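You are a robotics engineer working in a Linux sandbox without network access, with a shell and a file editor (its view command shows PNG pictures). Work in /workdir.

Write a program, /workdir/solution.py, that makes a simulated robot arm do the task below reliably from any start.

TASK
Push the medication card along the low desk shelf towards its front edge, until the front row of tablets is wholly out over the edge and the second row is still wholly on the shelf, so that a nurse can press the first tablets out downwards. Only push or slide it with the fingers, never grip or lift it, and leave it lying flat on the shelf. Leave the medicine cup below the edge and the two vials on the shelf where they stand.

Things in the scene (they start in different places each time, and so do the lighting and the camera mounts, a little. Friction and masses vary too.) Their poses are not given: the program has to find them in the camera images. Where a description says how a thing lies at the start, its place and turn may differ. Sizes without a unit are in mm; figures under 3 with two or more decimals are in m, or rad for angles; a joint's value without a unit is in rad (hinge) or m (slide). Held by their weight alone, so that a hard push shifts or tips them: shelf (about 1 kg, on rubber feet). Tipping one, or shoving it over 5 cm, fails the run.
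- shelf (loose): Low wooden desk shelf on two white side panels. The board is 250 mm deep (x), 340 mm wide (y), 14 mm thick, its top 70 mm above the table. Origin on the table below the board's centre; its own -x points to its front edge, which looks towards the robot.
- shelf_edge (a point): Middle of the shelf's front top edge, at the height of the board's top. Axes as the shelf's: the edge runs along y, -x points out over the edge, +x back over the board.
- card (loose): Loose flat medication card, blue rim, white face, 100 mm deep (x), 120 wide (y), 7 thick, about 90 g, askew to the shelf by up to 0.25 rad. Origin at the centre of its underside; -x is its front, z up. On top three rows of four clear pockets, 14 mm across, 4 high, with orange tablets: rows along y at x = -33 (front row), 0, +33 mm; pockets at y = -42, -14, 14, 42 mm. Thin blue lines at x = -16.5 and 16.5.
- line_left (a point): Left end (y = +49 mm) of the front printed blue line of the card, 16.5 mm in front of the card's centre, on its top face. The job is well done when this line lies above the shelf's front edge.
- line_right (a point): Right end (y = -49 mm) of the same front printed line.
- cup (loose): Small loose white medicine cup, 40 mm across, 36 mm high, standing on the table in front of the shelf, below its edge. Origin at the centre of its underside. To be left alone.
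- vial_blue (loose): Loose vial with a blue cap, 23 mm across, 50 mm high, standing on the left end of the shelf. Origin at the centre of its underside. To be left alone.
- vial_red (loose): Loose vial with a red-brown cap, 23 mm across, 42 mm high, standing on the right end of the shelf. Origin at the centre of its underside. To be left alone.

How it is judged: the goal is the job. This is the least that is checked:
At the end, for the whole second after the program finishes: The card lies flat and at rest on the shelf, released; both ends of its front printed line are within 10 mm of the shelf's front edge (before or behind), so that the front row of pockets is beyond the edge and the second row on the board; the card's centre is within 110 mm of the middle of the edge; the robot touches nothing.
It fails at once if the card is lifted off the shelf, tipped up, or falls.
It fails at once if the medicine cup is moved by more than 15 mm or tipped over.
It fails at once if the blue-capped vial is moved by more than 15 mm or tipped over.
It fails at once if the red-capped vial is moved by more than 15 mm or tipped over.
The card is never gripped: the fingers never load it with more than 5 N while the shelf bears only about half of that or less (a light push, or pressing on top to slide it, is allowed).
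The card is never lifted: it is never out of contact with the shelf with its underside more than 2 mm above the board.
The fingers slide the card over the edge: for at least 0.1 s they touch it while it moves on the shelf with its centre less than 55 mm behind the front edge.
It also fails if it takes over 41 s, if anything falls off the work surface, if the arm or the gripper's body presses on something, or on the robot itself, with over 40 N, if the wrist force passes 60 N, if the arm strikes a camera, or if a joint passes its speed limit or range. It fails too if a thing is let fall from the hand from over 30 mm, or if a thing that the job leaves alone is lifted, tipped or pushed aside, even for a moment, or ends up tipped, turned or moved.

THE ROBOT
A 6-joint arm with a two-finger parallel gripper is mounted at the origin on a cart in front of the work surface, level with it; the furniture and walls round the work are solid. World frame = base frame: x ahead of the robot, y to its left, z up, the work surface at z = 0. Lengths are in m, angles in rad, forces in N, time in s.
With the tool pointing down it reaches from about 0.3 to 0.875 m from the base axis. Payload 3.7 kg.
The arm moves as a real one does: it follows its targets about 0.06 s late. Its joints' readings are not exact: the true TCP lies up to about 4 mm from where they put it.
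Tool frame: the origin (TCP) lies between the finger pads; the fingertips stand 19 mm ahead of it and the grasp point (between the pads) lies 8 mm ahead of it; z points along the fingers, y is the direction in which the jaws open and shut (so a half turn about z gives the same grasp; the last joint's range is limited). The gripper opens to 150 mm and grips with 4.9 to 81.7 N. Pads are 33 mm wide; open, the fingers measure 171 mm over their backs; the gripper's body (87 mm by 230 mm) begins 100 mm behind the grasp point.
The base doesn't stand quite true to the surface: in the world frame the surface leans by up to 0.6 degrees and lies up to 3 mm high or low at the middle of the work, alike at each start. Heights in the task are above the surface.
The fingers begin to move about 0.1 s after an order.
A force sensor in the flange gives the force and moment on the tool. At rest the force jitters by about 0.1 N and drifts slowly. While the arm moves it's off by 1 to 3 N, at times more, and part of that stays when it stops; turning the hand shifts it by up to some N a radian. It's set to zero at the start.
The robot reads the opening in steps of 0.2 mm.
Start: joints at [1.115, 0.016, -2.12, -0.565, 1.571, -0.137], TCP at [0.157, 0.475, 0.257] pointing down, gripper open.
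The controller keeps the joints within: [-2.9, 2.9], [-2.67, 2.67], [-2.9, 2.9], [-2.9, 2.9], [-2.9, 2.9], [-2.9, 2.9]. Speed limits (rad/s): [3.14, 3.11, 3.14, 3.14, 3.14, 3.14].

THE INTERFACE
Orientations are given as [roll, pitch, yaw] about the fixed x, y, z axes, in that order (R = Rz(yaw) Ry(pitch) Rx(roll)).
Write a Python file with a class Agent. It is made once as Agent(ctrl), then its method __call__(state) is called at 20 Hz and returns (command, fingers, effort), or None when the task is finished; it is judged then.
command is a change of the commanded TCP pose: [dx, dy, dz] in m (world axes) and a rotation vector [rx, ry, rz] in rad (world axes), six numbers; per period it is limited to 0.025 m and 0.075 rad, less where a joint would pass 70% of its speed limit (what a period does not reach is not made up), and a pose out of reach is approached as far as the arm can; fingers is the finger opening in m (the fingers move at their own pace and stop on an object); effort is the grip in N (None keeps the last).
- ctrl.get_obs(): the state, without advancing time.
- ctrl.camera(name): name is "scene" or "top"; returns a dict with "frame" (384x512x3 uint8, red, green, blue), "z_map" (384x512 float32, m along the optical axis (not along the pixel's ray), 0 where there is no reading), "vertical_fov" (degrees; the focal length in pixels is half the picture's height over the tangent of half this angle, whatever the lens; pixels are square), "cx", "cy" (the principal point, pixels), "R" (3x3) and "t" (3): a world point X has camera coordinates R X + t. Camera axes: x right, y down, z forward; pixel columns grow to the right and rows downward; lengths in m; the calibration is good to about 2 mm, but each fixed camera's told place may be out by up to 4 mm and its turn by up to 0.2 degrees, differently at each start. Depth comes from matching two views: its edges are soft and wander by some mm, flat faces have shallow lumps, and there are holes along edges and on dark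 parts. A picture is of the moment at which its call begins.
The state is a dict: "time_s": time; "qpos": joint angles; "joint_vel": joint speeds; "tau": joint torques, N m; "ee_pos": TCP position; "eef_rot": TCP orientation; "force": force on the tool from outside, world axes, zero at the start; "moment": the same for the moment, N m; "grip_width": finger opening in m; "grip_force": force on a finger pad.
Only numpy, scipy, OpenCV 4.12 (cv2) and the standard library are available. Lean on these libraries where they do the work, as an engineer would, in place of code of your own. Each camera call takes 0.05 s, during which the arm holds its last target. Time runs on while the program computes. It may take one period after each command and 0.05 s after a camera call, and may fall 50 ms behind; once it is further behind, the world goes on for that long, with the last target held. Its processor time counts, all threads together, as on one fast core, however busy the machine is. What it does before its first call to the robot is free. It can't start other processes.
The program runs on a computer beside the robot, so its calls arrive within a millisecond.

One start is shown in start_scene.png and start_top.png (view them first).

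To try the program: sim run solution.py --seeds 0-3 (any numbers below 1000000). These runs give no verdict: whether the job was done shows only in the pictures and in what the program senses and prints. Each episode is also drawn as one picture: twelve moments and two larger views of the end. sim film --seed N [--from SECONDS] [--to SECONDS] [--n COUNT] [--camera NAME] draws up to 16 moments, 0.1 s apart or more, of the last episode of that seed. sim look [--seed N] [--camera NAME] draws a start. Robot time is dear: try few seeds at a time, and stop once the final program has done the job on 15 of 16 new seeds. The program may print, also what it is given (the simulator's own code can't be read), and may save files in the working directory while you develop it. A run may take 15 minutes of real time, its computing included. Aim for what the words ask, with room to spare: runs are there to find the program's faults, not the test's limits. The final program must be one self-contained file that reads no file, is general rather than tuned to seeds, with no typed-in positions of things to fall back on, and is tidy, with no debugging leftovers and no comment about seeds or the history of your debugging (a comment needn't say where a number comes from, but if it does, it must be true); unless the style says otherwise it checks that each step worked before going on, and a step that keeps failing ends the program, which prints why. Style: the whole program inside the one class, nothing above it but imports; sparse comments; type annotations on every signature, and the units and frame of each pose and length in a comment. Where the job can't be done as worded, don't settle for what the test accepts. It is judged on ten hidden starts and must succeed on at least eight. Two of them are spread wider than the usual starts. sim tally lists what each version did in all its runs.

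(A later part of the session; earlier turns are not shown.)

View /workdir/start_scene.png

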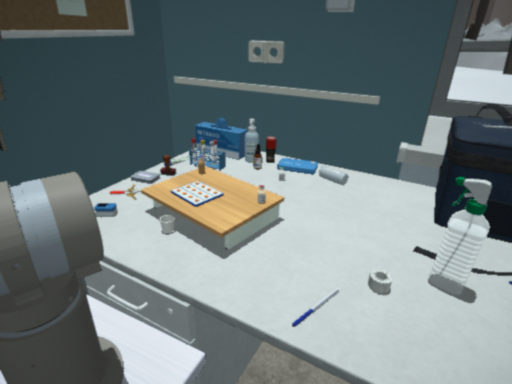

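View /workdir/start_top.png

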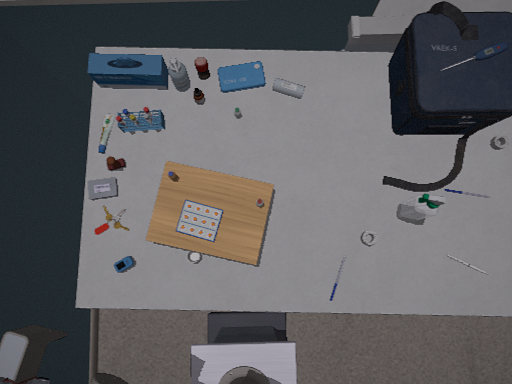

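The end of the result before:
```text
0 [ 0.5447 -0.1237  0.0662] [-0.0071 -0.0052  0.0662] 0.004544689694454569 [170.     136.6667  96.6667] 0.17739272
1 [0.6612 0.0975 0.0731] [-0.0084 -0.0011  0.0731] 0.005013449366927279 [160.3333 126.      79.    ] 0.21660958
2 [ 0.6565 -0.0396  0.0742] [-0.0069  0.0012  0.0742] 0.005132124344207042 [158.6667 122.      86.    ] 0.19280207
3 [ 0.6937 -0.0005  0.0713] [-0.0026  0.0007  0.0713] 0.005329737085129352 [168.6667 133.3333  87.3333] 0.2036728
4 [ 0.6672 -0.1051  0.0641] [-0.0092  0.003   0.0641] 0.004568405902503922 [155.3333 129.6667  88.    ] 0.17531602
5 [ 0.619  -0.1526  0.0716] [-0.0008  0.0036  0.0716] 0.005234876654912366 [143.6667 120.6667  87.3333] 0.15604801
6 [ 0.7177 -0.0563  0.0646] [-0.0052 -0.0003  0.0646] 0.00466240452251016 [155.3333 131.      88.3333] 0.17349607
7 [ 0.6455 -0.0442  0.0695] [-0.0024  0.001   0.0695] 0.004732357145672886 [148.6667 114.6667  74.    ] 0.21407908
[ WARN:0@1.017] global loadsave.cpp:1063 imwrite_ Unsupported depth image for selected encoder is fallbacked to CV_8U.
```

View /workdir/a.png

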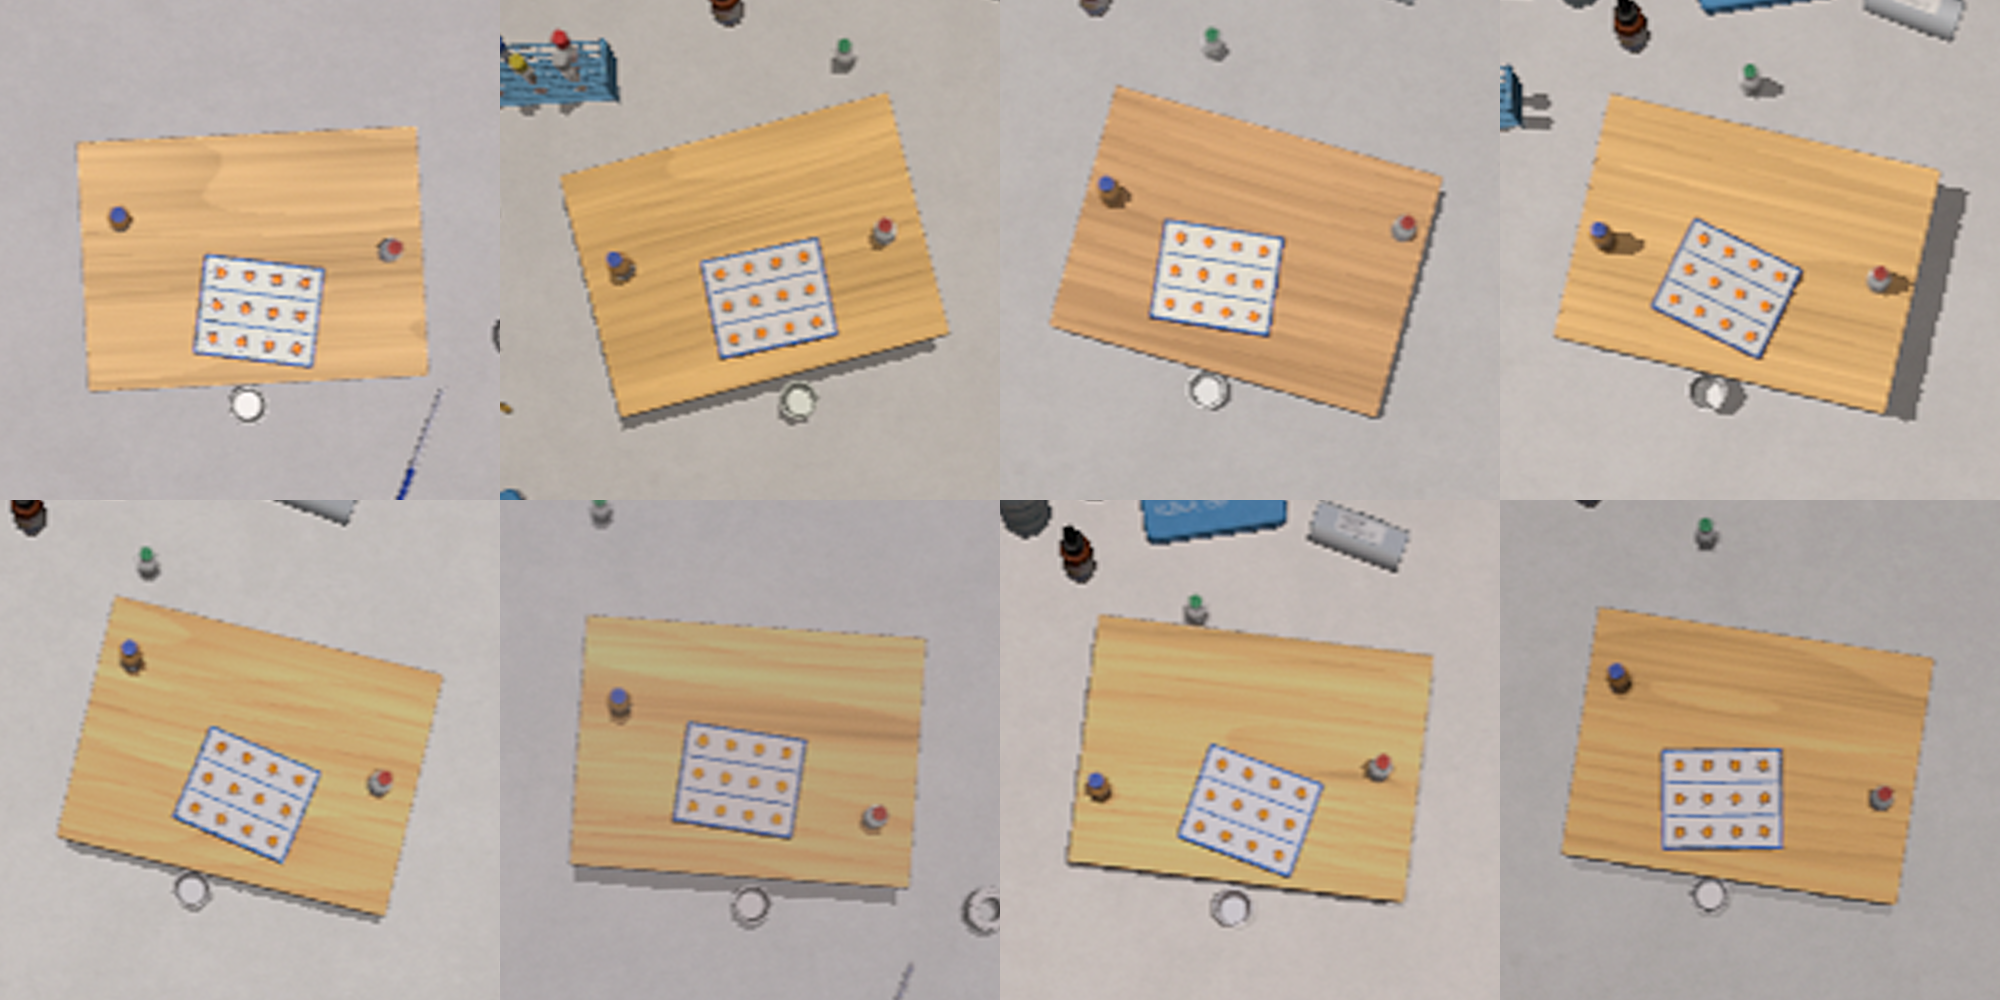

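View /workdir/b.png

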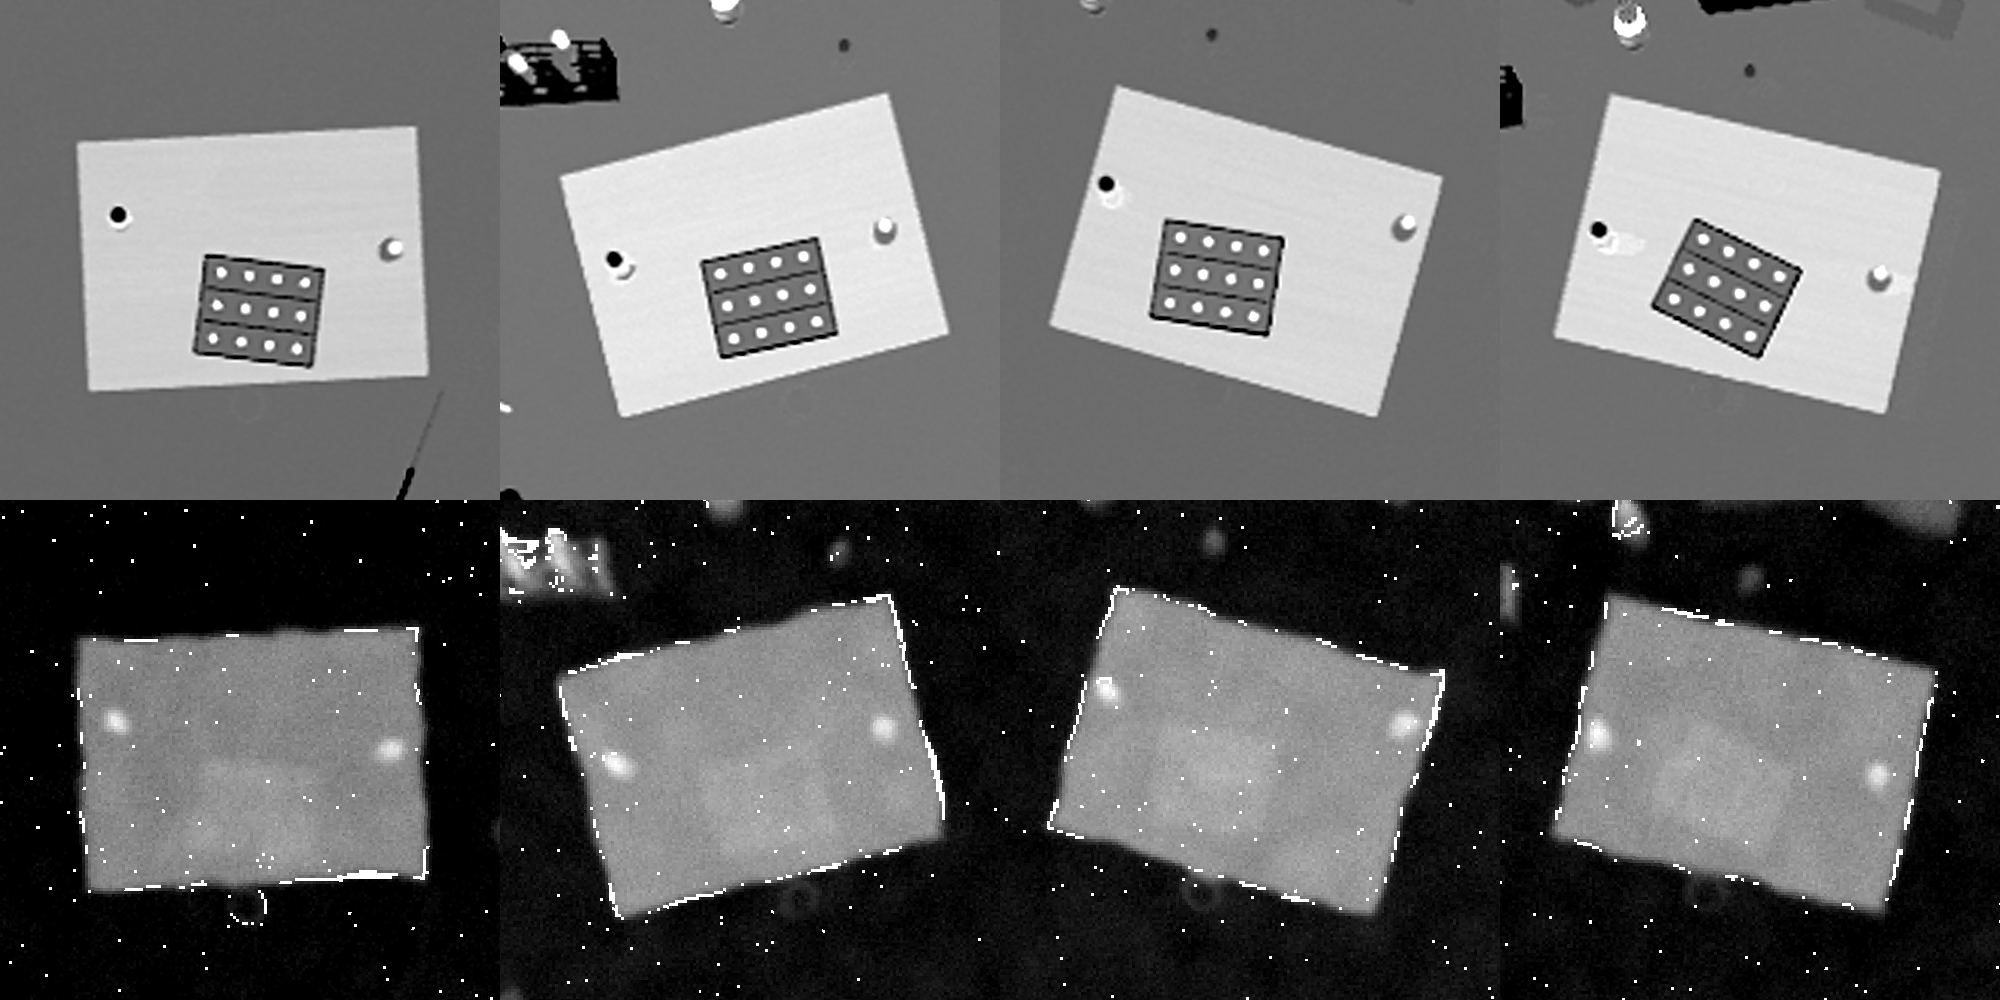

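```bash
cd /workdir; cat > solution.py <<'E'
from itertools import permutations
from typing import Any, Generator, Iterator, Optional

import cv2
import numpy as np
from scipy.spatial.distance import cdist
from scipy.spatial.transform import Rotation


class Agent:
    """Pushes the card from behind with two spread fingers, which also squares it to the edge.

    The first push stops short. Where the card then lies shows the combined error of camera
    and arm, and the next push goes the rest of the way with that error taken out.

    Units are m, rad, N and s. A planar pose is [x, y, yaw]. The edge frame has its origin in
    the middle of the shelf's front edge, +x back over the board and y along the edge.
    """

    PERIOD = 0.05  # s

    BOARD_SIZE = np.array([0.250, 0.340])  # m, edge frame x and y
    BOARD_HEIGHT = 0.070  # m above the table
    CARD_HALF = np.array([0.050, 0.060])  # m, card frame x and y
    TABLETS = np.array([[x, y] for x in (-0.033, 0.0, 0.033)
                        for y in (-0.042, -0.014, 0.014, 0.042)])  # m, card frame
    TABLET_HEIGHT = 0.009  # m above the board
    LINE_ENDS = np.array([[-0.0165, 0.049], [-0.0165, -0.049]])  # m, card frame

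    TIP_LENGTH = 0.019  # m from the TCP to the fingertips, tool z
    PAD_HALF_WIDTH = 0.0165  # m, tool x
    FINGER_THICKNESS = 0.0105  # m, tool y
    OPENING = 0.075  # m between the pads while pushing

    HOVER = 0.080  # m, fingertips above the board, clear of the vials
    TOUCH_RANGE = 0.014  # m searched above and below the board's height as seen
    TIP_GAP = 0.0025  # m, fingertips above the board while pushing
    RUN_UP = 0.016  # m between fingers and card on the way down
    STOP_SHORT = 0.014  # m left over by the first push
    TOLERANCE = 0.003  # m, line ends from the edge
    VIAL_MARGIN = 0.010  # m between a finger and a vial

    TOUCH_FORCE = 2.5  # N
    BLOCKED_FORCE = 12.0  # N
    MAX_PUSHES = 3
    LAST_START = 29.0  # s, after which another push would not end in time

    CELL = 0.001  # m per pixel of the plan view
    VIEW_HALF = 0.260  # m, half the side of the plan view
    ORANGE = 0.10  # (red - blue) / (red + green + blue) of wood and tablets, at least

    def __init__(self, ctrl: Any) -> None:
        self.ctrl = ctrl
        self.state: dict = ctrl.get_obs()
        self.steps = self._run()

    def __call__(self, state: dict) -> Optional[tuple[np.ndarray, float, None]]:
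        self.state = state
        command = next(self.steps, None)
        return None if command is None else (command, self.OPENING, None)

    # Task

    def _run(self) -> Iterator[np.ndarray]:
        home = np.array(self.state["ee_pos"])  # m, world; out of the top camera's way
        try:
            yield from self._place_card(home)
        except RuntimeError as error:
            print(f"Stopped: {error}")
            rise = home[2] - self.state["ee_pos"][2]  # m, world z
            yield from self._glide(np.array([0.0, 0.0, rise, 0.0, 0.0, 0.0]), 0.15)

    def _place_card(self, home: np.ndarray) -> Iterator[np.ndarray]:
        """home: TCP position from which the shelf is looked at, m, world."""
        edge, board_z, card, vials = yield from self._look()
        contact_z = None  # m, world: TCP height with the fingertips on the board
        lead = self.CARD_HALF[0] + self.PAD_HALF_WIDTH  # m, edge x: card centre to pushing TCP
        twist = 0.0  # rad, hand's yaw in the edge frame that leaves the card square
        stop_short = self.STOP_SHORT

        for _ in range(self.MAX_PUSHES):
            goal_x = stop_short - self.LINE_ENDS[0, 0]  # m, edge frame, card centre
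            start, end = self._plan_push(card, goal_x, lead, vials)
            start_xy, end_xy = self._from_frame(edge, np.array([start, end]))  # m, world
            yaw = edge[2] + twist  # rad, world
            seen_z = board_z + self.TIP_LENGTH  # m, world: contact_z by the camera

            yield from self._move(np.r_[start_xy, seen_z + self.HOVER], yaw, 0.40)
            if abs(self.state["grip_width"] - self.OPENING) > 0.005:
                raise RuntimeError("the fingers did not reach their opening")
            if contact_z is None:
                yield from self._move(np.r_[start_xy, seen_z + self.TOUCH_RANGE], yaw, 0.10, True)
                contact_z = yield from self._touch_board()
            push_z = contact_z + self.TIP_GAP  # m, world
            yield from self._move(np.r_[start_xy, push_z], yaw, 0.08, True)
            yield from self._move(np.r_[end_xy, push_z], yaw, 0.03, True)
            reached = self._to_frame(edge, np.array(self.state["ee_pos"][:2]))  # m, edge frame
            print("DBG push", self.state["time_s"], start, end, reached, self.state["ee_pos"], contact_z - seen_z)

            back_xy = self._from_frame(edge, end + [0.006, 0.0])  # m, world
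            yield from self._move(np.r_[back_xy, push_z + 0.002], yaw, 0.03)
            yield from self._move(np.r_[back_xy, seen_z + self.HOVER], yaw, 0.15)
            yield from self._move(home, yaw + 0.6, 0.40)

            before = card
            edge, board_z, card, vials = yield from self._look()
            offsets = self._from_frame(card, self.LINE_ENDS)[:, 0]  # m, edge x
            print(f"Line ends {offsets[0] * 1e3:+.1f} and {offsets[1] * 1e3:+.1f} mm "
                  "behind the edge")
            if np.abs(offsets).max() < self.TOLERANCE:
                print("Done")
                return
            if offsets.mean() < -self.TOLERANCE:
                raise RuntimeError("the card went too far")
            if self.state["time_s"] > self.LAST_START:
                raise RuntimeError("no time is left for another push")
            if before[0] - card[0] > 0.002:
                lead, stop_short = reached[0] - card[0], 0.0
                twist = float(np.clip(twist - card[2], -0.02, 0.02))
                print("DBG lead", lead, twist)
            else:
                contact_z = None
        raise RuntimeError(f"the card is not in place after {self.MAX_PUSHES} pushes")

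    def _plan_push(self, card: np.ndarray, goal_x: float, lead: float,
                   vials: np.ndarray) -> tuple[np.ndarray, np.ndarray]:
        """Returns the TCP's start and end [x, y]. All in m and rad, edge frame."""
        y = self._from_frame(card, np.array([self.CARD_HALF[0], 0.0]))[1]
        corner = self.CARD_HALF[1] * abs(np.sin(card[2]))
        start = np.array([card[0] + lead + corner + self.RUN_UP, y])
        end = np.array([goal_x + lead, y])
        half = np.array([(start[0] - end[0]) / 2 + self.PAD_HALF_WIDTH,
                         self.OPENING / 2 + self.FINGER_THICKNESS]) + self.VIAL_MARGIN
        if (np.abs(vials - (start + end) / 2) < half).all(axis=1).any():
            raise RuntimeError("a vial stands in the way of the fingers")
        return start, end

    # Motion: these generators yield one change of pose per period (m and rad, world)

    def _move(self, position: np.ndarray, yaw: float, speed: float,
              guarded: bool = False) -> Iterator[np.ndarray]:
        """Takes the TCP, pointing down, to position (m, world) and yaw (rad, world).

        speed is the mean speed in m/s. A guarded move gives up if it meets resistance.
        """
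        rotation = Rotation.from_euler("xyz", [np.pi, 0.0, yaw])
        rest_force = np.array(self.state["force"])
        peak = 0
        for _ in range(4):
            turn = rotation * Rotation.from_euler("xyz", self.state["eef_rot"]).inv()
            change = np.r_[position - self.state["ee_pos"], turn.as_rotvec()]
            print("DBG   move", round(self.state["time_s"], 2), np.round(change * 1e3, 1), round(peak, 1))
            if np.linalg.norm(change[:3]) < speed * 0.01 + 0.0003 and turn.magnitude() < 0.005:
                return
            for command in self._glide(change, speed):
                peak = max(peak, np.linalg.norm(self.state["force"] - rest_force))
                if guarded and np.linalg.norm(self.state["force"] - rest_force) > self.BLOCKED_FORCE:
                    raise RuntimeError("the fingers met an obstacle")
                yield command
        raise RuntimeError(f"the arm cannot reach {np.round(position, 3)}")

    def _glide(self, change: np.ndarray, speed: float) -> Iterator[np.ndarray]:
        """Spreads a change of pose (m and rad, world) over time, then lets the arm settle."""
        duration = max(np.linalg.norm(change[:3]) / speed, np.linalg.norm(change[3:]) / 0.8, 0.2)
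        phase = np.linspace(0.0, np.pi, int(np.ceil(duration / self.PERIOD)) + 1)
        for share in np.diff(-np.cos(phase)) / 2:
            yield share * change
        yield from self._hold(0.2)

    def _hold(self, duration: float) -> Iterator[np.ndarray]:
        for _ in range(round(duration / self.PERIOD)):
            yield np.zeros(6)

    def _touch_board(self) -> Generator[np.ndarray, None, float]:
        """Lowers the fingers until they touch and returns the TCP's height there (m, world)."""
        step = 0.0004  # m per period, world z
        forces = []  # N, world z
        for _ in range(round(2 * self.TOUCH_RANGE / step)):
            forces.append(self.state["force"][2])
            print("DBG t", round(self.state["ee_pos"][2] * 1e3, 2), np.round(self.state["force"], 2))
            if forces[-1] - np.median(forces[-12:]) > self.TOUCH_FORCE:
                height = self.state["ee_pos"][2]
                yield np.array([0.0, 0.0, self.TIP_GAP, 0.0, 0.0, 0.0])
                for command in self._hold(0.2):
                    print("DBG h", round(self.state["ee_pos"][2] * 1e3, 2), np.round(self.state["force"], 2))
                    yield command
                return height
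            yield np.array([0.0, 0.0, -step, 0.0, 0.0, 0.0])
        raise RuntimeError("the fingers did not find the board")

    # Vision

    def _look(self) -> Generator[np.ndarray, None, tuple]:
        """Returns what _measure does, trying again on a bad picture."""
        for _ in range(3):
            try:
                return self._measure([self.ctrl.camera("top") for _ in range(3)])
            except LookupError as error:
                reason = str(error)
            yield from self._hold(0.1)
        raise RuntimeError(reason)

    def _measure(self, shots: list[dict]) -> tuple[np.ndarray, float, np.ndarray, np.ndarray]:
        """Returns the edge's pose and the board's height (world), then the card's pose and
        [x, y] points on the vials (edge frame), in m and rad."""
        camera = shots[0]
        colour = np.mean([shot["frame"] for shot in shots], axis=0, dtype=np.float32)
        orange = (colour[..., 0] - colour[..., 2]) / (colour.sum(axis=2) + 10)
        depth = cv2.medianBlur(np.median([shot["z_map"] for shot in shots], axis=0), 3)
        rows, cols = np.indices(depth.shape)
        focal = self._focal(camera)
        rays = np.dstack([(cols - camera["cx"]) / focal, (rows - camera["cy"]) / focal,
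                          np.ones(depth.shape)])
        cloud = (rays * depth[..., None] - camera["t"]) @ camera["R"]  # m, world

        wood = (orange > self.ORANGE) & (np.abs(cloud[..., 2] - self.BOARD_HEIGHT) < 0.025)
        count, labels, stats, _ = cv2.connectedComponentsWithStats(wood.astype(np.uint8))
        if count < 2:
            raise LookupError("the shelf is not in view")
        wood = labels == 1 + np.argmax(stats[1:, cv2.CC_STAT_AREA])
        centre = np.median(cloud[wood], axis=0)  # m, world
        table = (np.abs(cloud[..., 2]) < 0.015)
        table &= np.linalg.norm(cloud - centre, axis=2) < self.VIEW_HALF
        level = (np.median(orange[wood]) + np.median(orange[table])) / 2

        edge = self._find_edge(self._outlines(orange, level, camera, centre))
        tablet_plane = centre + [0.0, 0.0, self.TABLET_HEIGHT]  # m, world
        card = self._find_card([self._to_frame(edge, outline) for outline
                                in self._outlines(orange, level, camera, tablet_plane)])

        height = cloud[..., 2] - centre[2]  # m above the board
        tall = self._to_frame(edge, cloud[(height > 0.02) & (height < 0.07), :2])
        on_board = np.abs(tall - [self.BOARD_SIZE[0] / 2, 0.0]) < self.BOARD_SIZE / 2
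        print("DBG look", np.round(edge, 4), round(centre[2], 4), np.round(card, 4), np.abs(tall[on_board.all(axis=1), 1]).min())
        return edge, centre[2], card, tall[on_board.all(axis=1)]

    def _outlines(self, image: np.ndarray, level: float, camera: dict,
                  centre: np.ndarray) -> list[np.ndarray]:
        """Outlines ([x, y], m, world) of the patches where image exceeds level, as they would
        lie on the horizontal plane through centre (m, world)."""
        origin = centre - [self.VIEW_HALF, self.VIEW_HALF, 0.0]
        focal, turn = self._focal(camera), np.asarray(camera["R"])
        lens = np.array([[focal, 0.0, camera["cx"]], [0.0, focal, camera["cy"]], [0.0, 0.0, 1.0]])
        to_image = lens @ np.c_[turn[:, :2] * self.CELL, turn @ origin + camera["t"]]
        side = round(2 * self.VIEW_HALF / self.CELL)
        plan = cv2.warpPerspective(image, to_image, (side, side),
                                   flags=cv2.INTER_LINEAR | cv2.WARP_INVERSE_MAP)
        contours, _ = cv2.findContours((plan > level).astype(np.uint8), cv2.RETR_LIST,
                                       cv2.CHAIN_APPROX_NONE)
        return [contour[:, 0] * self.CELL + origin[:2] for contour in contours]

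    def _find_edge(self, outlines: list[np.ndarray]) -> np.ndarray:
        """Fits the board to the largest outline (m, world); returns the edge's pose (world)."""
        outline = max(outlines, key=self._area).astype(np.float32)
        corners = cv2.boxPoints(cv2.minAreaRect(outline))
        inward = min(corners[1] - corners[0], corners[2] - corners[1], key=np.linalg.norm)
        middle = corners.mean(axis=0)
        inward = inward * np.sign(inward @ middle)
        board = np.r_[middle, np.arctan2(inward[1], inward[0])]  # m and rad, world

        # Lines through the four sides, in the board's frame: across = offset + slope * along
        points = self._to_frame(board, outline)
        offsets, slopes = np.zeros((2, 2)), np.zeros((2, 2))
        for axis, side in np.ndindex(2, 2):
            across, along = points[:, axis], points[:, 1 - axis]
            near = np.abs(across - (side - 0.5) * self.BOARD_SIZE[axis]) < 0.006
            near &= np.abs(along) < self.BOARD_SIZE[1 - axis] / 2 - 0.010
            if near.sum() < 80:
                raise LookupError("the shelf's outline does not fit its size")
            run, rise, along0, across0 = cv2.fitLine(np.c_[along, across][near] / self.CELL,
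                                                     cv2.DIST_HUBER, 0, 0.01, 0.01).ravel()
            slopes[axis, side] = rise / run
            offsets[axis, side] = (across0 - along0 * rise / run) * self.CELL
        print("DBG size", np.round(np.diff(offsets).ravel(), 4), np.round(slopes.ravel(), 4))
        board = np.r_[self._from_frame(board, offsets.mean(axis=1)), board[2] - slopes[0].mean()]
        return np.r_[self._from_frame(board, np.array([-self.BOARD_SIZE[0] / 2, 0.0])), board[2]]

    def _find_card(self, outlines: list[np.ndarray]) -> np.ndarray:
        """Fits the tablet grid to the small outlines; returns the card's pose. Edge frame."""
        spots = np.array([outline.mean(axis=0) for outline in outlines
                          if 20e-6 < self._area(outline) < 250e-6])  # m; areas in m^2
        best = np.zeros((0, 2), int)  # rows of [tablet, spot]
        for first, second in permutations(spots, 2):
            for a, b in ((0, 11), (3, 8)):
                seen, known = second - first, self.TABLETS[b] - self.TABLETS[a]
                yaw = np.angle(complex(*seen) / complex(*known))
                if abs(np.hypot(*seen) - np.hypot(*known)) > 0.005 or abs(yaw) > np.pi / 2:
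                    continue
                grid = self._from_frame(np.r_[(first + second) / 2, yaw], self.TABLETS)
                pairs = np.argwhere(cdist(grid, spots) < 0.004)
                best = max(best, pairs, key=len)
        if len(best) < 10:
            raise LookupError("the card's tablets are not in view")
        known, seen = self.TABLETS[best[:, 0]] @ [1, 1j], spots[best[:, 1]] @ [1, 1j]
        yaw = np.angle(np.vdot(known - known.mean(), seen - seen.mean()))
        centre = seen.mean() - known.mean() * np.exp(1j * yaw)
        print("DBG fit", len(spots), len(best), np.abs(seen - centre - known * np.exp(1j * yaw)).max())
        return np.array([centre.real, centre.imag, yaw])

    # Geometry

    @staticmethod
    def _focal(camera: dict) -> float:
        """Focal length in pixels."""
        return camera["frame"].shape[0] / 2 / np.tan(np.radians(camera["vertical_fov"]) / 2)

    @staticmethod
    def _area(outline: np.ndarray) -> float:
        """Area in m^2 of an outline in m."""
        return cv2.contourArea(outline.astype(np.float32))

    @staticmethod
    def _from_frame(pose: np.ndarray, points: np.ndarray) -> np.ndarray:
        """Takes [x, y] points (m) from a planar pose's own frame to the frame it is given in."""
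        cos, sin = np.cos(pose[2]), np.sin(pose[2])
        return points @ np.array([[cos, sin], [-sin, cos]]) + pose[:2]

    @staticmethod
    def _to_frame(pose: np.ndarray, points: np.ndarray) -> np.ndarray:
        """Takes [x, y] points (m) from the frame a planar pose is given in to its own frame."""
        cos, sin = np.cos(pose[2]), np.sin(pose[2])
        return (points - pose[:2]) @ np.array([[cos, -sin], [sin, cos]])
E
cat > t.py <<'E'
import pickle,time,numpy as np
from solution import Agent
for n in range(8):
    d=pickle.load(open('data/%02d.pkl'%n,'rb'))
    a=Agent.__new__(Agent); t=time.time(); a._measure(d['top']); print(time.time()-t)
E
python t.py
```

```text
DBG size [0.2491 0.3397] [-0.0006 -0.0009  0.0012  0.0009]
DBG fit 12 12 0.0006207661564625864
DBG look [ 0.4117 -0.132   0.0476] 0.0664 [ 0.0726 -0.0037 -0.1699] 0.12283461562767793
0.19392776489257812
DBG size [0.2479 0.3372] [-0.0006  0.      0.0004 -0.0015]
DBG fit 16 12 0.0004854810978537444
DBG look [0.5345 0.0622 0.2504] 0.0738 [ 0.0792 -0.004  -0.0485] 0.1188759807063005
0.1426854133605957
DBG size [0.2478 0.3379] [ 0.0004  0.0002  0.0005 -0.0012]
DBG fit 12 12 0.0007719642231887334
DBG look [ 0.534  -0.002  -0.2729] 0.0752 [0.0916 0.021  0.1126] 0.13168057621584936
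0.12351036071777344
DBG size [0.2486 0.3389] [ 0.0017  0.0011 -0.0006 -0.0012]
DBG fit 12 12 0.00042891586846117145
DBG look [ 0.5681  0.0308 -0.2301] 0.0719 [ 0.0861  0.0116 -0.2232] 0.12006519143812193
0.125993013381958
DBG size [0.2492 0.3378] [ 0.0003 -0.0002  0.0008 -0.0019]
DBG fit 13 12 0.00038299630686037736
DBG look [ 0.5409 -0.0752 -0.2383] 0.0648 [ 0.0863 -0.0062 -0.1644] 0.12208532082100639
0.1307387351989746
DBG size [0.2489 0.338 ] [-0.0001 -0.001   0.0028 -0.0023]
DBG fit 12 12 0.0004426925128733722
DBG look [ 0.4925 -0.1415 -0.0681] 0.072 [ 0.0956  0.0065 -0.0865] 0.11520220246836736
0.11425280570983887
DBG size [0.2497 0.3389] [-0.0025 -0.0023  0.0027  0.0016]
DBG fit 12 12 0.0006139944232206754
DBG look [ 0.5864 -0.0414 -0.1219] 0.0648 [ 0.0729 -0.006  -0.2265] 0.11778419154660927
0.13308453559875488
DBG size [0.2488 0.3378] [-0.0011 -0.0005  0.0004  0.0015]
DBG fit 12 12 0.0006578267885859527
DBG look [ 0.5162 -0.0224 -0.1523] 0.0699 [0.0784 0.0187 0.1603] 0.12811816797789832
0.10817837715148926
```

```bash
cd /workdir; sim run solution.py --seeds 0; ls pics
```

```text
seed 0: ran (15.15 s)
  peaks (forces smoothed over 0.04 s; joint_speed as a share of its limit): {'wrist_N': 8.49, 'joint_speed': 0.35}
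  printed:
    DBG size [0.2478 0.3379] [ 0.0004  0.0002  0.0005 -0.0012]
    DBG fit 12 12 0.0007719642231887334
    DBG look [ 0.534  -0.002  -0.2729] 0.0752 [0.0916 0.021  0.1126] 0.13168057621584936
    DBG   move 0.0 [ 5.5880e+02 -4.9940e+02 -8.2600e+01  7.0000e-01 -1.8000e+00 -1.5249e+03] 0
    DBG   move 2.3 [ 39.5 -35.2  -6.3   0.5   1.4   0.8] 13.9
    DBG   move 2.7 [ 0.9 -0.2  1.5  0.2 -3.   0.3] 17.1
    DBG   move 2.7 [  0.9  -0.2 -64.5   0.2  -3.    0.3] 0
    DBG   move 3.55 [-0.4 -1.1 -0.8 -0.2  1.3 -1.9] 3.4
    DBG   move 3.95 [-0.7  0.6 -1.2 -0.1  2.2  0.4] 3.4
    DBG   move 4.35 [-0.5  0.7 -0.7  0.4  1.4  1.1] 3.4
    DBG t 108.89 [  7.23 -10.39  -0.25]
    DBG t 108.68 [  6.85 -10.05  -0.07]
    DBG t 108.31 [ 7.41 -9.96 -0.33]
    DBG t 107.73 [  7.52 -10.23   0.07]
    DBG t 107.07 [ 7.56 -9.88  0.15]
    DBG t 106.49 [  7.5  -10.02   0.11]
    DBG t 105.97 [  7.33 -10.12   0.02]
    DBG t 105.52 [  6.96 -10.14   0.35]
    DBG t 105.12 [  7.15 -10.62   0.57]
    DBG t 104.72 [  7.18 -10.2   -0.07]
    DBG t 104.34 [ 7.280e+00 -1.065e+01  1.000e-02]
    DBG t 103.94 [  7.36 -10.22   0.1 ]
    DBG t 103.54 [ 7.33 -9.97 -0.02]
    DBG t 103.14 [  7.09 -10.26   0.15]
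    DBG t 102.72 [  6.98 -10.33   0.23]
    DBG t 102.34 [  6.94 -10.29  -0.08]
    DBG t 101.94 [  6.62 -10.43  -0.06]
    DBG t 101.53 [  6.83 -10.62   0.02]
    DBG t 101.13 [  6.87 -11.06   0.44]
    DBG t 100.72 [  7.41 -10.26   0.06]
    DBG t 100.31 [ 7.32 -9.93  0.74]
    DBG t 99.93 [ 6.97 -9.91 -0.09]
    DBG t 99.52 [  7.1  -10.35   0.51]
    DBG t 99.13 [  6.93 -10.49   0.04]
    DBG t 98.71 [  7.35 -10.37   0.76]
    DBG t 98.32 [  6.98 -10.52   0.23]
    DBG t 97.91 [  6.85 -10.16   0.49]
    DBG t 97.52 [  7.07 -10.34   0.21]
    DBG t 97.12 [  7.5  -10.52   0.27]
    DBG t 96.71 [  7.35 -10.17   0.14]
    DBG t 96.32 [  7.42 -10.19   0.08]
    DBG t 95.89 [  7.38 -10.47   0.49]
    DBG t 95.53 [  7.78 -10.39   0.26]
    DBG t 95.12 [  7.85 -10.02   0.53]
    DBG t 94.73 [  7.24 -10.22   0.37]
    DBG t 94.31 [ 7.42 -9.6   0.28]
    DBG t 93.92 [  7.52 -10.05   0.1 ]
    DBG t 93.52 [  7.52 -10.05   0.3 ]
    DBG t 93.12 [  7.23 -10.21   0.18]
    DBG t 92.72 [  7.15 -10.29   0.13]
    DBG t 92.33 [ 7.44 -9.95  0.47]
    DBG t 92.09 [  2.08 -10.29   7.2 ]
    DBG h 92.1 [ 1.73 -9.92  6.95]
    DBG h 92.41 [  7.18 -10.09   0.22]
    DBG h 92.72 [  7.22 -10.4    0.23]
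    DBG h 92.77 [  7.38 -10.34   0.22]
    DBG   move 6.65 [ 0.5  0.1  1.9  0.1 -1.8  0.4] 0
    DBG   move 7.05 [-0.6  0.2 -1.4  0.5  1.7  0.5] 1.1
    DBG   move 7.45 [-0.2 -0.2 -0.8 -0.2  0.6 -0.4] 1.1
    DBG   move 7.45 [-81.   22.4  -0.8  -0.2   0.6  -0.4] 0
    DBG   move 10.5 [ 0.3  0.   0.9 -0.2 -0.9 -0. ] 1.4
    DBG   move 10.9 [ 0.   0.  -0.   0.1  0.6  0. ] 1.4
    DBG push 10.9 [0.18081517 0.02657983] [0.097      0.02657983] [0.09695915 0.02656742] [ 0.63450736 -0.00249766  0.09462307] -0.0021112801365970463
    DBG   move 10.9 [ 5.8 -1.6  2.   0.1  0.6  0. ] 0
    DBG   move 11.35 [-0.8 -0.4 -0.9  0.1  1.3 -0.6] 1.5
    DBG   move 11.75 [ 1.1  0.4  1.1 -0.3 -3.   0.6] 1.5
    DBG   move 12.15 [ 0.2  0.5  0.4 -0.  -0.3  0.6] 1.5
    Stopped: the arm cannot reach [ 0.64  -0.004  0.097]
seed 0 drawn, picture: /workdir/pics/film_9_0.png
1 run
film_9_0.png
```

View /workdir/pics/film_9_0.png

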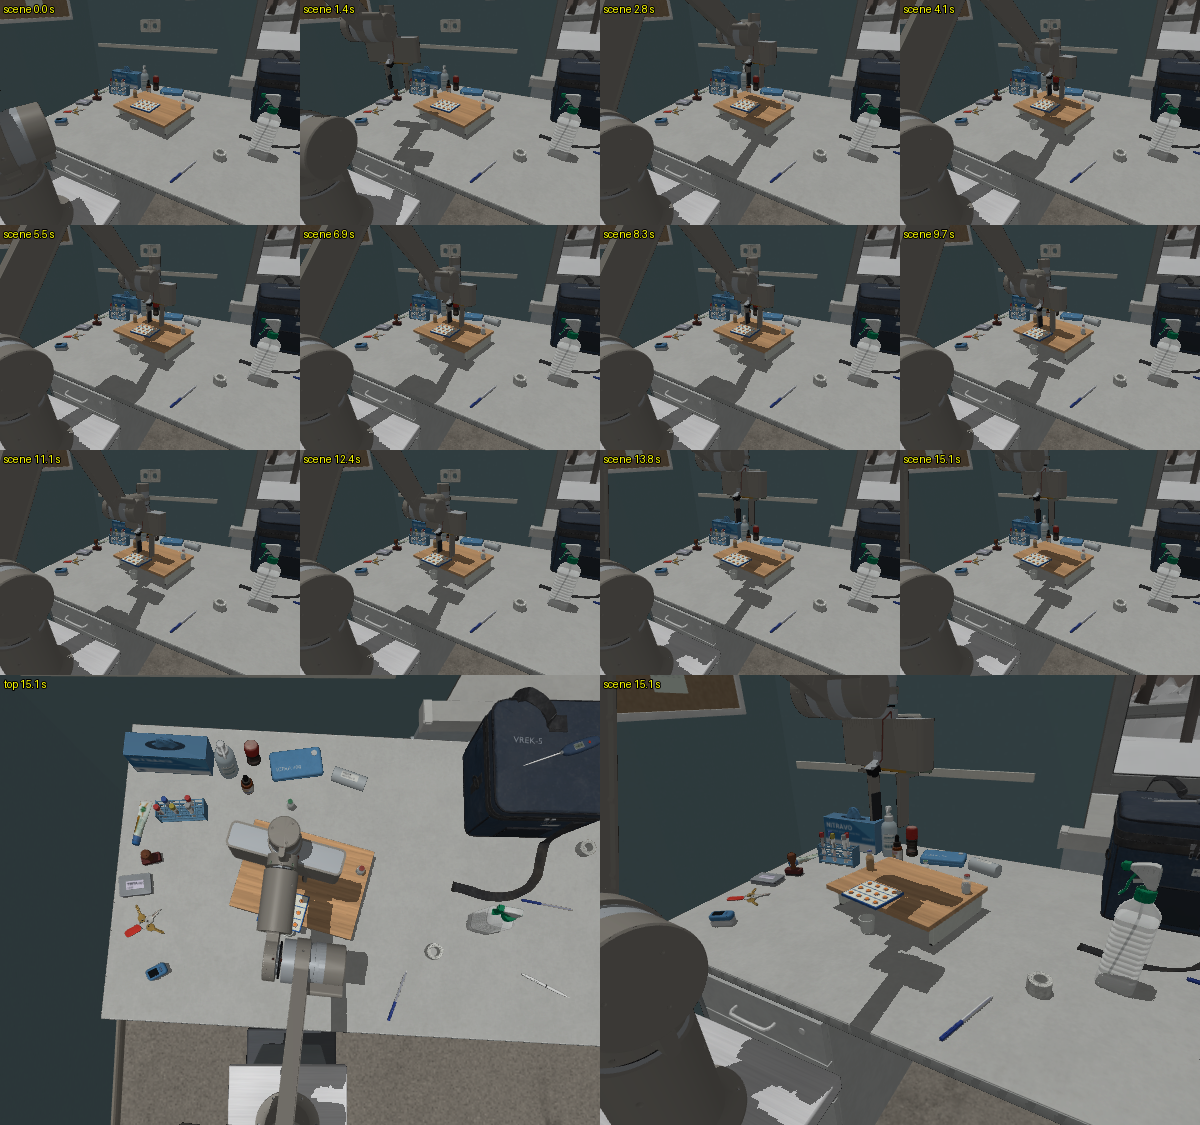

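```bash
cd /workdir; python - <<'E'
s=open('solution.py').read()
a=s.index("        rotation = Rotation.from_euler(\"xyz\", [np.pi"); b=s.index("    def _glide")
s=s[:a]+'''        rotation = Rotation.from_euler("xyz", [np.pi, 0.0, yaw])
        rest_force = np.array(self.state["force"])  # N, world
        zs = []
        for _ in range(3):
            turn = rotation * self.target_rotation.inv()
            for command in self._glide(np.r_[position - self.target, turn.as_rotvec()], speed):
                load = np.linalg.norm(self.state["force"] - rest_force)
                zs.append((self.state["ee_pos"][2] - position[2], load))
                if guarded and load > self.BLOCKED_FORCE:
                    raise RuntimeError("the fingers met an obstacle")
                yield command
            actual = Rotation.from_euler("xyz", self.state["eef_rot"])
            print("DBG   move", round(self.state["time_s"], 2), np.round((position - self.state["ee_pos"]) * 1e3, 1), np.round(np.array([min(zs)[0], max(zs)[0]]) * 1e3, 1), round(max(z[1] for z in zs), 1))
            if (np.linalg.norm(position - self.state["ee_pos"]) < 0.004
                    and (rotation * actual.inv()).magnitude() < 0.015):
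                return
            # The controller dropped part of the motion, so go on from where the arm is
            self.target, self.target_rotation = np.array(self.state["ee_pos"]), actual
        raise RuntimeError(f"the arm cannot reach {np.round(position, 3)}")

'''+s[b:]
s=s.replace('''        self.steps = self._run()
''','''        self.target = np.array(self.state["ee_pos"])  # m, world: commanded TCP position
        self.target_rotation = Rotation.from_euler("xyz", self.state["eef_rot"])  # world
        self.steps = self._run()
''')
s=s.replace('''        return None if command is None else (command, self.OPENING, None)
''','''        if command is None:
            return None
        self.target = self.target + command[:3]
        self.target_rotation = Rotation.from_rotvec(command[3:]) * self.target_rotation
        return command, self.OPENING, None
''')
s=s.replace("0.40)","0.30)").replace("yaw + 0.6","yaw")
a=s.index("                height = self.state[\"ee_pos\"][2]\n"); b=s.index("            yield np.array([0.0, 0.0, -step")
s=s[:a]+'''                print("DBG touch", np.round(forces[-6:], 1), self.target[2] - self.state["ee_pos"][2])
                return self.state["ee_pos"][2]
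'''+s[b:]
s=s.replace('''            print("DBG t", round(self.state["ee_pos"][2] * 1e3, 2), np.round(self.state["force"], 2))
''','')
s=s.replace('''            push_z = contact_z + self.TIP_GAP  # m, world
''','''                yield np.array([0.0, 0.0, self.TIP_GAP, 0.0, 0.0, 0.0])
            push_z = contact_z + self.TIP_GAP  # m, world
''')
open('solution.py','w').write(s)
E
sim run solution.py --seeds 0-2
```

```text
seed 0: ran (23.4 s)
  peaks (forces smoothed over 0.04 s; joint_speed as a share of its limit): {'wrist_N': 5.29, 'joint_speed': 0.32}
  printed:
    DBG size [0.2478 0.3379] [ 0.0004  0.0002  0.0005 -0.0012]
    DBG fit 12 12 0.0007719642231887334
    DBG look [ 0.534  -0.002  -0.2729] 0.0752 [0.0916 0.021  0.1126] 0.13168057621584936
    DBG   move 2.9 [-0.   0.3 -0.8] [ 0.8 82.6] 13.1
    DBG   move 3.8 [ 0.3 -0.4  0.4] [-1.1 66.8] 2.2
    DBG touch [0.2 0.3 0.2 0.1 0.5 3.4] -0.0011569140792573734
    DBG   move 6.4 [-0.1 -0.5 -0.3] [-2.5  0.2] 6.2
    DBG   move 9.4 [-0.2 -0.5 -0.7] [0.3 0.9] 1.5
    DBG push 9.4 [0.18081517 0.02657983] [0.097      0.02657983] [0.09709614 0.02708446] [ 0.63477862 -0.00203667  0.09540611] -0.002043085920742538
    DBG   move 9.85 [-1.  -0.9 -1.6] [-1.3  2.2] 1.3
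    DBG   move 10.6 [-0.2 -0.5 -0.8] [-76.3   3. ] 3.4
    DBG   move 13.1 [ 0.1 -0.2 -0.6] [-83.5   0.7] 3.4
    DBG size [0.2478 0.3378] [ 0.001   0.0004  0.0009 -0.0019]
    DBG fit 12 12 0.0005290311851883742
    DBG look [ 0.534  -0.0019 -0.273 ] 0.0754 [0.0323 0.0268 0.004 ] 0.13036602718724724
    Line ends +15.6 and +16.0 mm behind the edge
    DBG lead 0.06477625675570386 -0.00395198036632351
    DBG   move 15.8 [-0.   0.2 -0.7] [ 0.7 83.1] 3.3
    DBG   move 17.0 [ 0.  -0.5 -0. ] [-0.1 80.4] 2.0
    DBG   move 18.3 [-0.2 -0.5 -0.8] [0.  0.8] 1.8
    DBG push 18.3 [0.11333326 0.02696111] [0.08127626 0.02696111] [0.08130887 0.02749873] [0.61968837 0.00261262 0.09542878] -0.0022191029698653553
    DBG   move 18.75 [-1.  -0.8 -1.6] [-1.2  2.1] 2.1
    DBG   move 19.5 [-0.2 -0.5 -0.8] [-76.5   3.1] 2.7
    DBG   move 21.95 [ 0.  -0.2 -0.6] [-83.3   0.7] 3.1
    DBG size [0.2478 0.3378] [ 0.0009  0.0005  0.0004 -0.0013]
    DBG fit 12 12 0.0005600948576245733
    DBG look [ 0.534  -0.002  -0.2731] 0.0754 [0.0165 0.0271 0.0007] 0.13159660880730537
    Line ends -0.0 and +0.1 mm behind the edge
    Done
seed 1: ran (21.8 s)
  peaks (forces smoothed over 0.04 s; joint_speed as a share of its limit): {'wrist_N': 10.4, 'joint_speed': 0.3}
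  printed:
    DBG size [0.2479 0.3372] [-0.0006  0.      0.0004 -0.0015]
    DBG fit 16 12 0.0004854810978537444
    DBG look [0.5345 0.0622 0.2504] 0.0738 [ 0.0792 -0.004  -0.0485] 0.1188759807063005
    DBG   move 2.6 [-0.2  0.3 -0.6] [ 0.6 84. ] 6.3
    DBG   move 3.5 [ 0.3 -0.4  0.3] [-1.  66.6] 2.4
    DBG touch [ 0.3  0.7  0.6  0.7  0.8 10. ] -0.0014006580351274972
    DBG   move 5.95 [-0.1 -0.6 -0.2] [-2.5  0.2] 10.6
    DBG   move 8.45 [-0.3 -0.5 -0.8] [0.2 0.9] 1.9
    DBG push 8.45 [ 0.16461503 -0.00642822] [ 0.097      -0.00642822] [ 0.09736504 -0.00603621] [0.6302863  0.08051516 0.09543146] -0.0005993419648724491
    DBG   move 8.9 [-1.1 -0.1 -1.6] [-1.2  2.2] 1.8
    DBG   move 9.65 [-0.2 -0.4 -0.8] [-74.9   3. ] 3.0
    DBG   move 11.95 [ 0.1 -0.2 -0.7] [-84.8   0.8] 3.4
    DBG size [0.2479 0.3373] [ 0.      0.0005  0.0002 -0.0015]
    DBG fit 16 12 0.00043198453627688347
    DBG look [0.5345 0.0623 0.2501] 0.0736 [ 0.0289 -0.0067  0.0054] 0.11768526661693005
    Line ends +12.2 and +12.7 mm behind the edge
    DBG lead 0.068437742741417 -0.005424248057446322
    DBG   move 14.45 [-0.2  0.2 -0.5] [ 0.6 84.9] 3.2
    DBG   move 15.65 [-0.  -0.5 -0.1] [-0.  78.5] 2.5
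    DBG   move 16.85 [-0.2 -0.5 -0.8] [0.1 0.8] 1.4
    DBG push 16.85 [ 0.11369049 -0.00640255] [ 0.08493774 -0.00640255] [ 0.08522473 -0.00598878] [0.61856822 0.07757826 0.09545545] -0.0004104462028191175
    DBG   move 17.3 [-1.1 -0.1 -1.6] [-1.2  2.1] 1.0
    DBG   move 18.05 [-0.2 -0.5 -0.8] [-74.7   2.9] 2.8
    DBG   move 20.35 [ 0.1 -0.2 -0.7] [-85.    0.8] 3.3
    DBG size [0.2479 0.3373] [-0.0001  0.0005 -0.0001 -0.0012]
    DBG fit 16 12 0.0004727812123035296
    DBG look [0.5345 0.0623 0.2502] 0.0736 [ 0.017  -0.0068 -0.0025] 0.11789029349721482
    Line ends +0.7 and +0.4 mm behind the edge
    Done
seed 2: ran (23.15 s)
  peaks (forces smoothed over 0.04 s; joint_speed as a share of its limit): {'wrist_N': 5.68, 'joint_speed': 0.31}
  printed:
    DBG size [0.2486 0.3389] [ 0.0017  0.0011 -0.0006 -0.0012]
    DBG fit 12 12 0.00042891586846117145
    DBG look [ 0.5681  0.0308 -0.2301] 0.0719 [ 0.0861  0.0116 -0.2232] 0.12006519143812193
    DBG   move 2.95 [-0.   0.4 -0.7] [ 0.7 85.8] 4.3
    DBG   move 3.85 [ 0.3 -0.4  0.5] [-1.1 66.7] 2.2
    DBG touch [0.7 0.7 0.5 0.5 0.5 4.1] -0.001173213024439887
    DBG   move 6.05 [-0.1 -0.5 -0.3] [-2.5  0.1] 6.7
    DBG   move 9.1 [-0.3 -0.5 -0.8] [0.3 0.9] 2.3
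    DBG push 9.1 [0.18187482 0.00057413] [0.097      0.00057413] [0.097138   0.00108468] [0.66291154 0.00969214 0.09537243] 0.0011732130244399008
    DBG   move 9.55 [-1.  -1.  -1.6] [-1.2  2.2] 1.8
    DBG   move 10.25 [-0.1 -0.6 -0.7] [-73.    3.4] 2.7
    DBG   move 12.8 [-0.  -0.2 -0.6] [-87.    0.7] 2.9
    DBG size [0.2486 0.3388] [ 0.0003 -0.0007  0.0019  0.0007]
    DBG fit 12 12 0.00046662543779106753
    DBG look [ 0.5681  0.0308 -0.2301] 0.0721 [ 0.033  -0.0011  0.0055] 0.12066978478482374
    Line ends +16.2 and +16.8 mm behind the edge
    DBG lead 0.0641271097519785 -0.0054806787402932764
    DBG   move 15.55 [-0.1  0.3 -0.7] [ 0.7 86.4] 2.7
    DBG   move 16.75 [-0.1 -0.5 -0.2] [ 0.  77.1] 1.6
    DBG   move 18.05 [-0.2 -0.5 -0.8] [0.1 0.8] 1.9
    DBG push 18.05 [ 0.11346684 -0.00079523] [ 0.08062711 -0.00079523] [ 0.08070201 -0.00026743] [0.64657599 0.01214194 0.09540413] 0.0010573606070147235
    DBG   move 18.5 [-1.  -0.9 -1.6] [-1.2  2.2] 1.1
    DBG   move 19.2 [-0.1 -0.6 -0.6] [-73.2   3.4] 2.4
    DBG   move 21.7 [ 0.  -0.2 -0.6] [-86.8   0.7] 3.1
    DBG size [0.2486 0.3388] [0.0012 0.0002 0.0006 0.0004]
    DBG fit 13 12 0.0004157556590357044
    DBG look [ 0.568   0.0308 -0.2301] 0.0722 [ 0.0165 -0.0007 -0.0008] 0.11942893789876909
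    Line ends +0.1 and -0.0 mm behind the edge
    Done
seed 0 drawn, picture: /workdir/pics/film_12_0.png
seed 1 drawn, picture: /workdir/pics/film_12_1.png
seed 2 drawn, picture: /workdir/pics/film_12_2.png
3 run
```

View /workdir/pics/film_12_2.png

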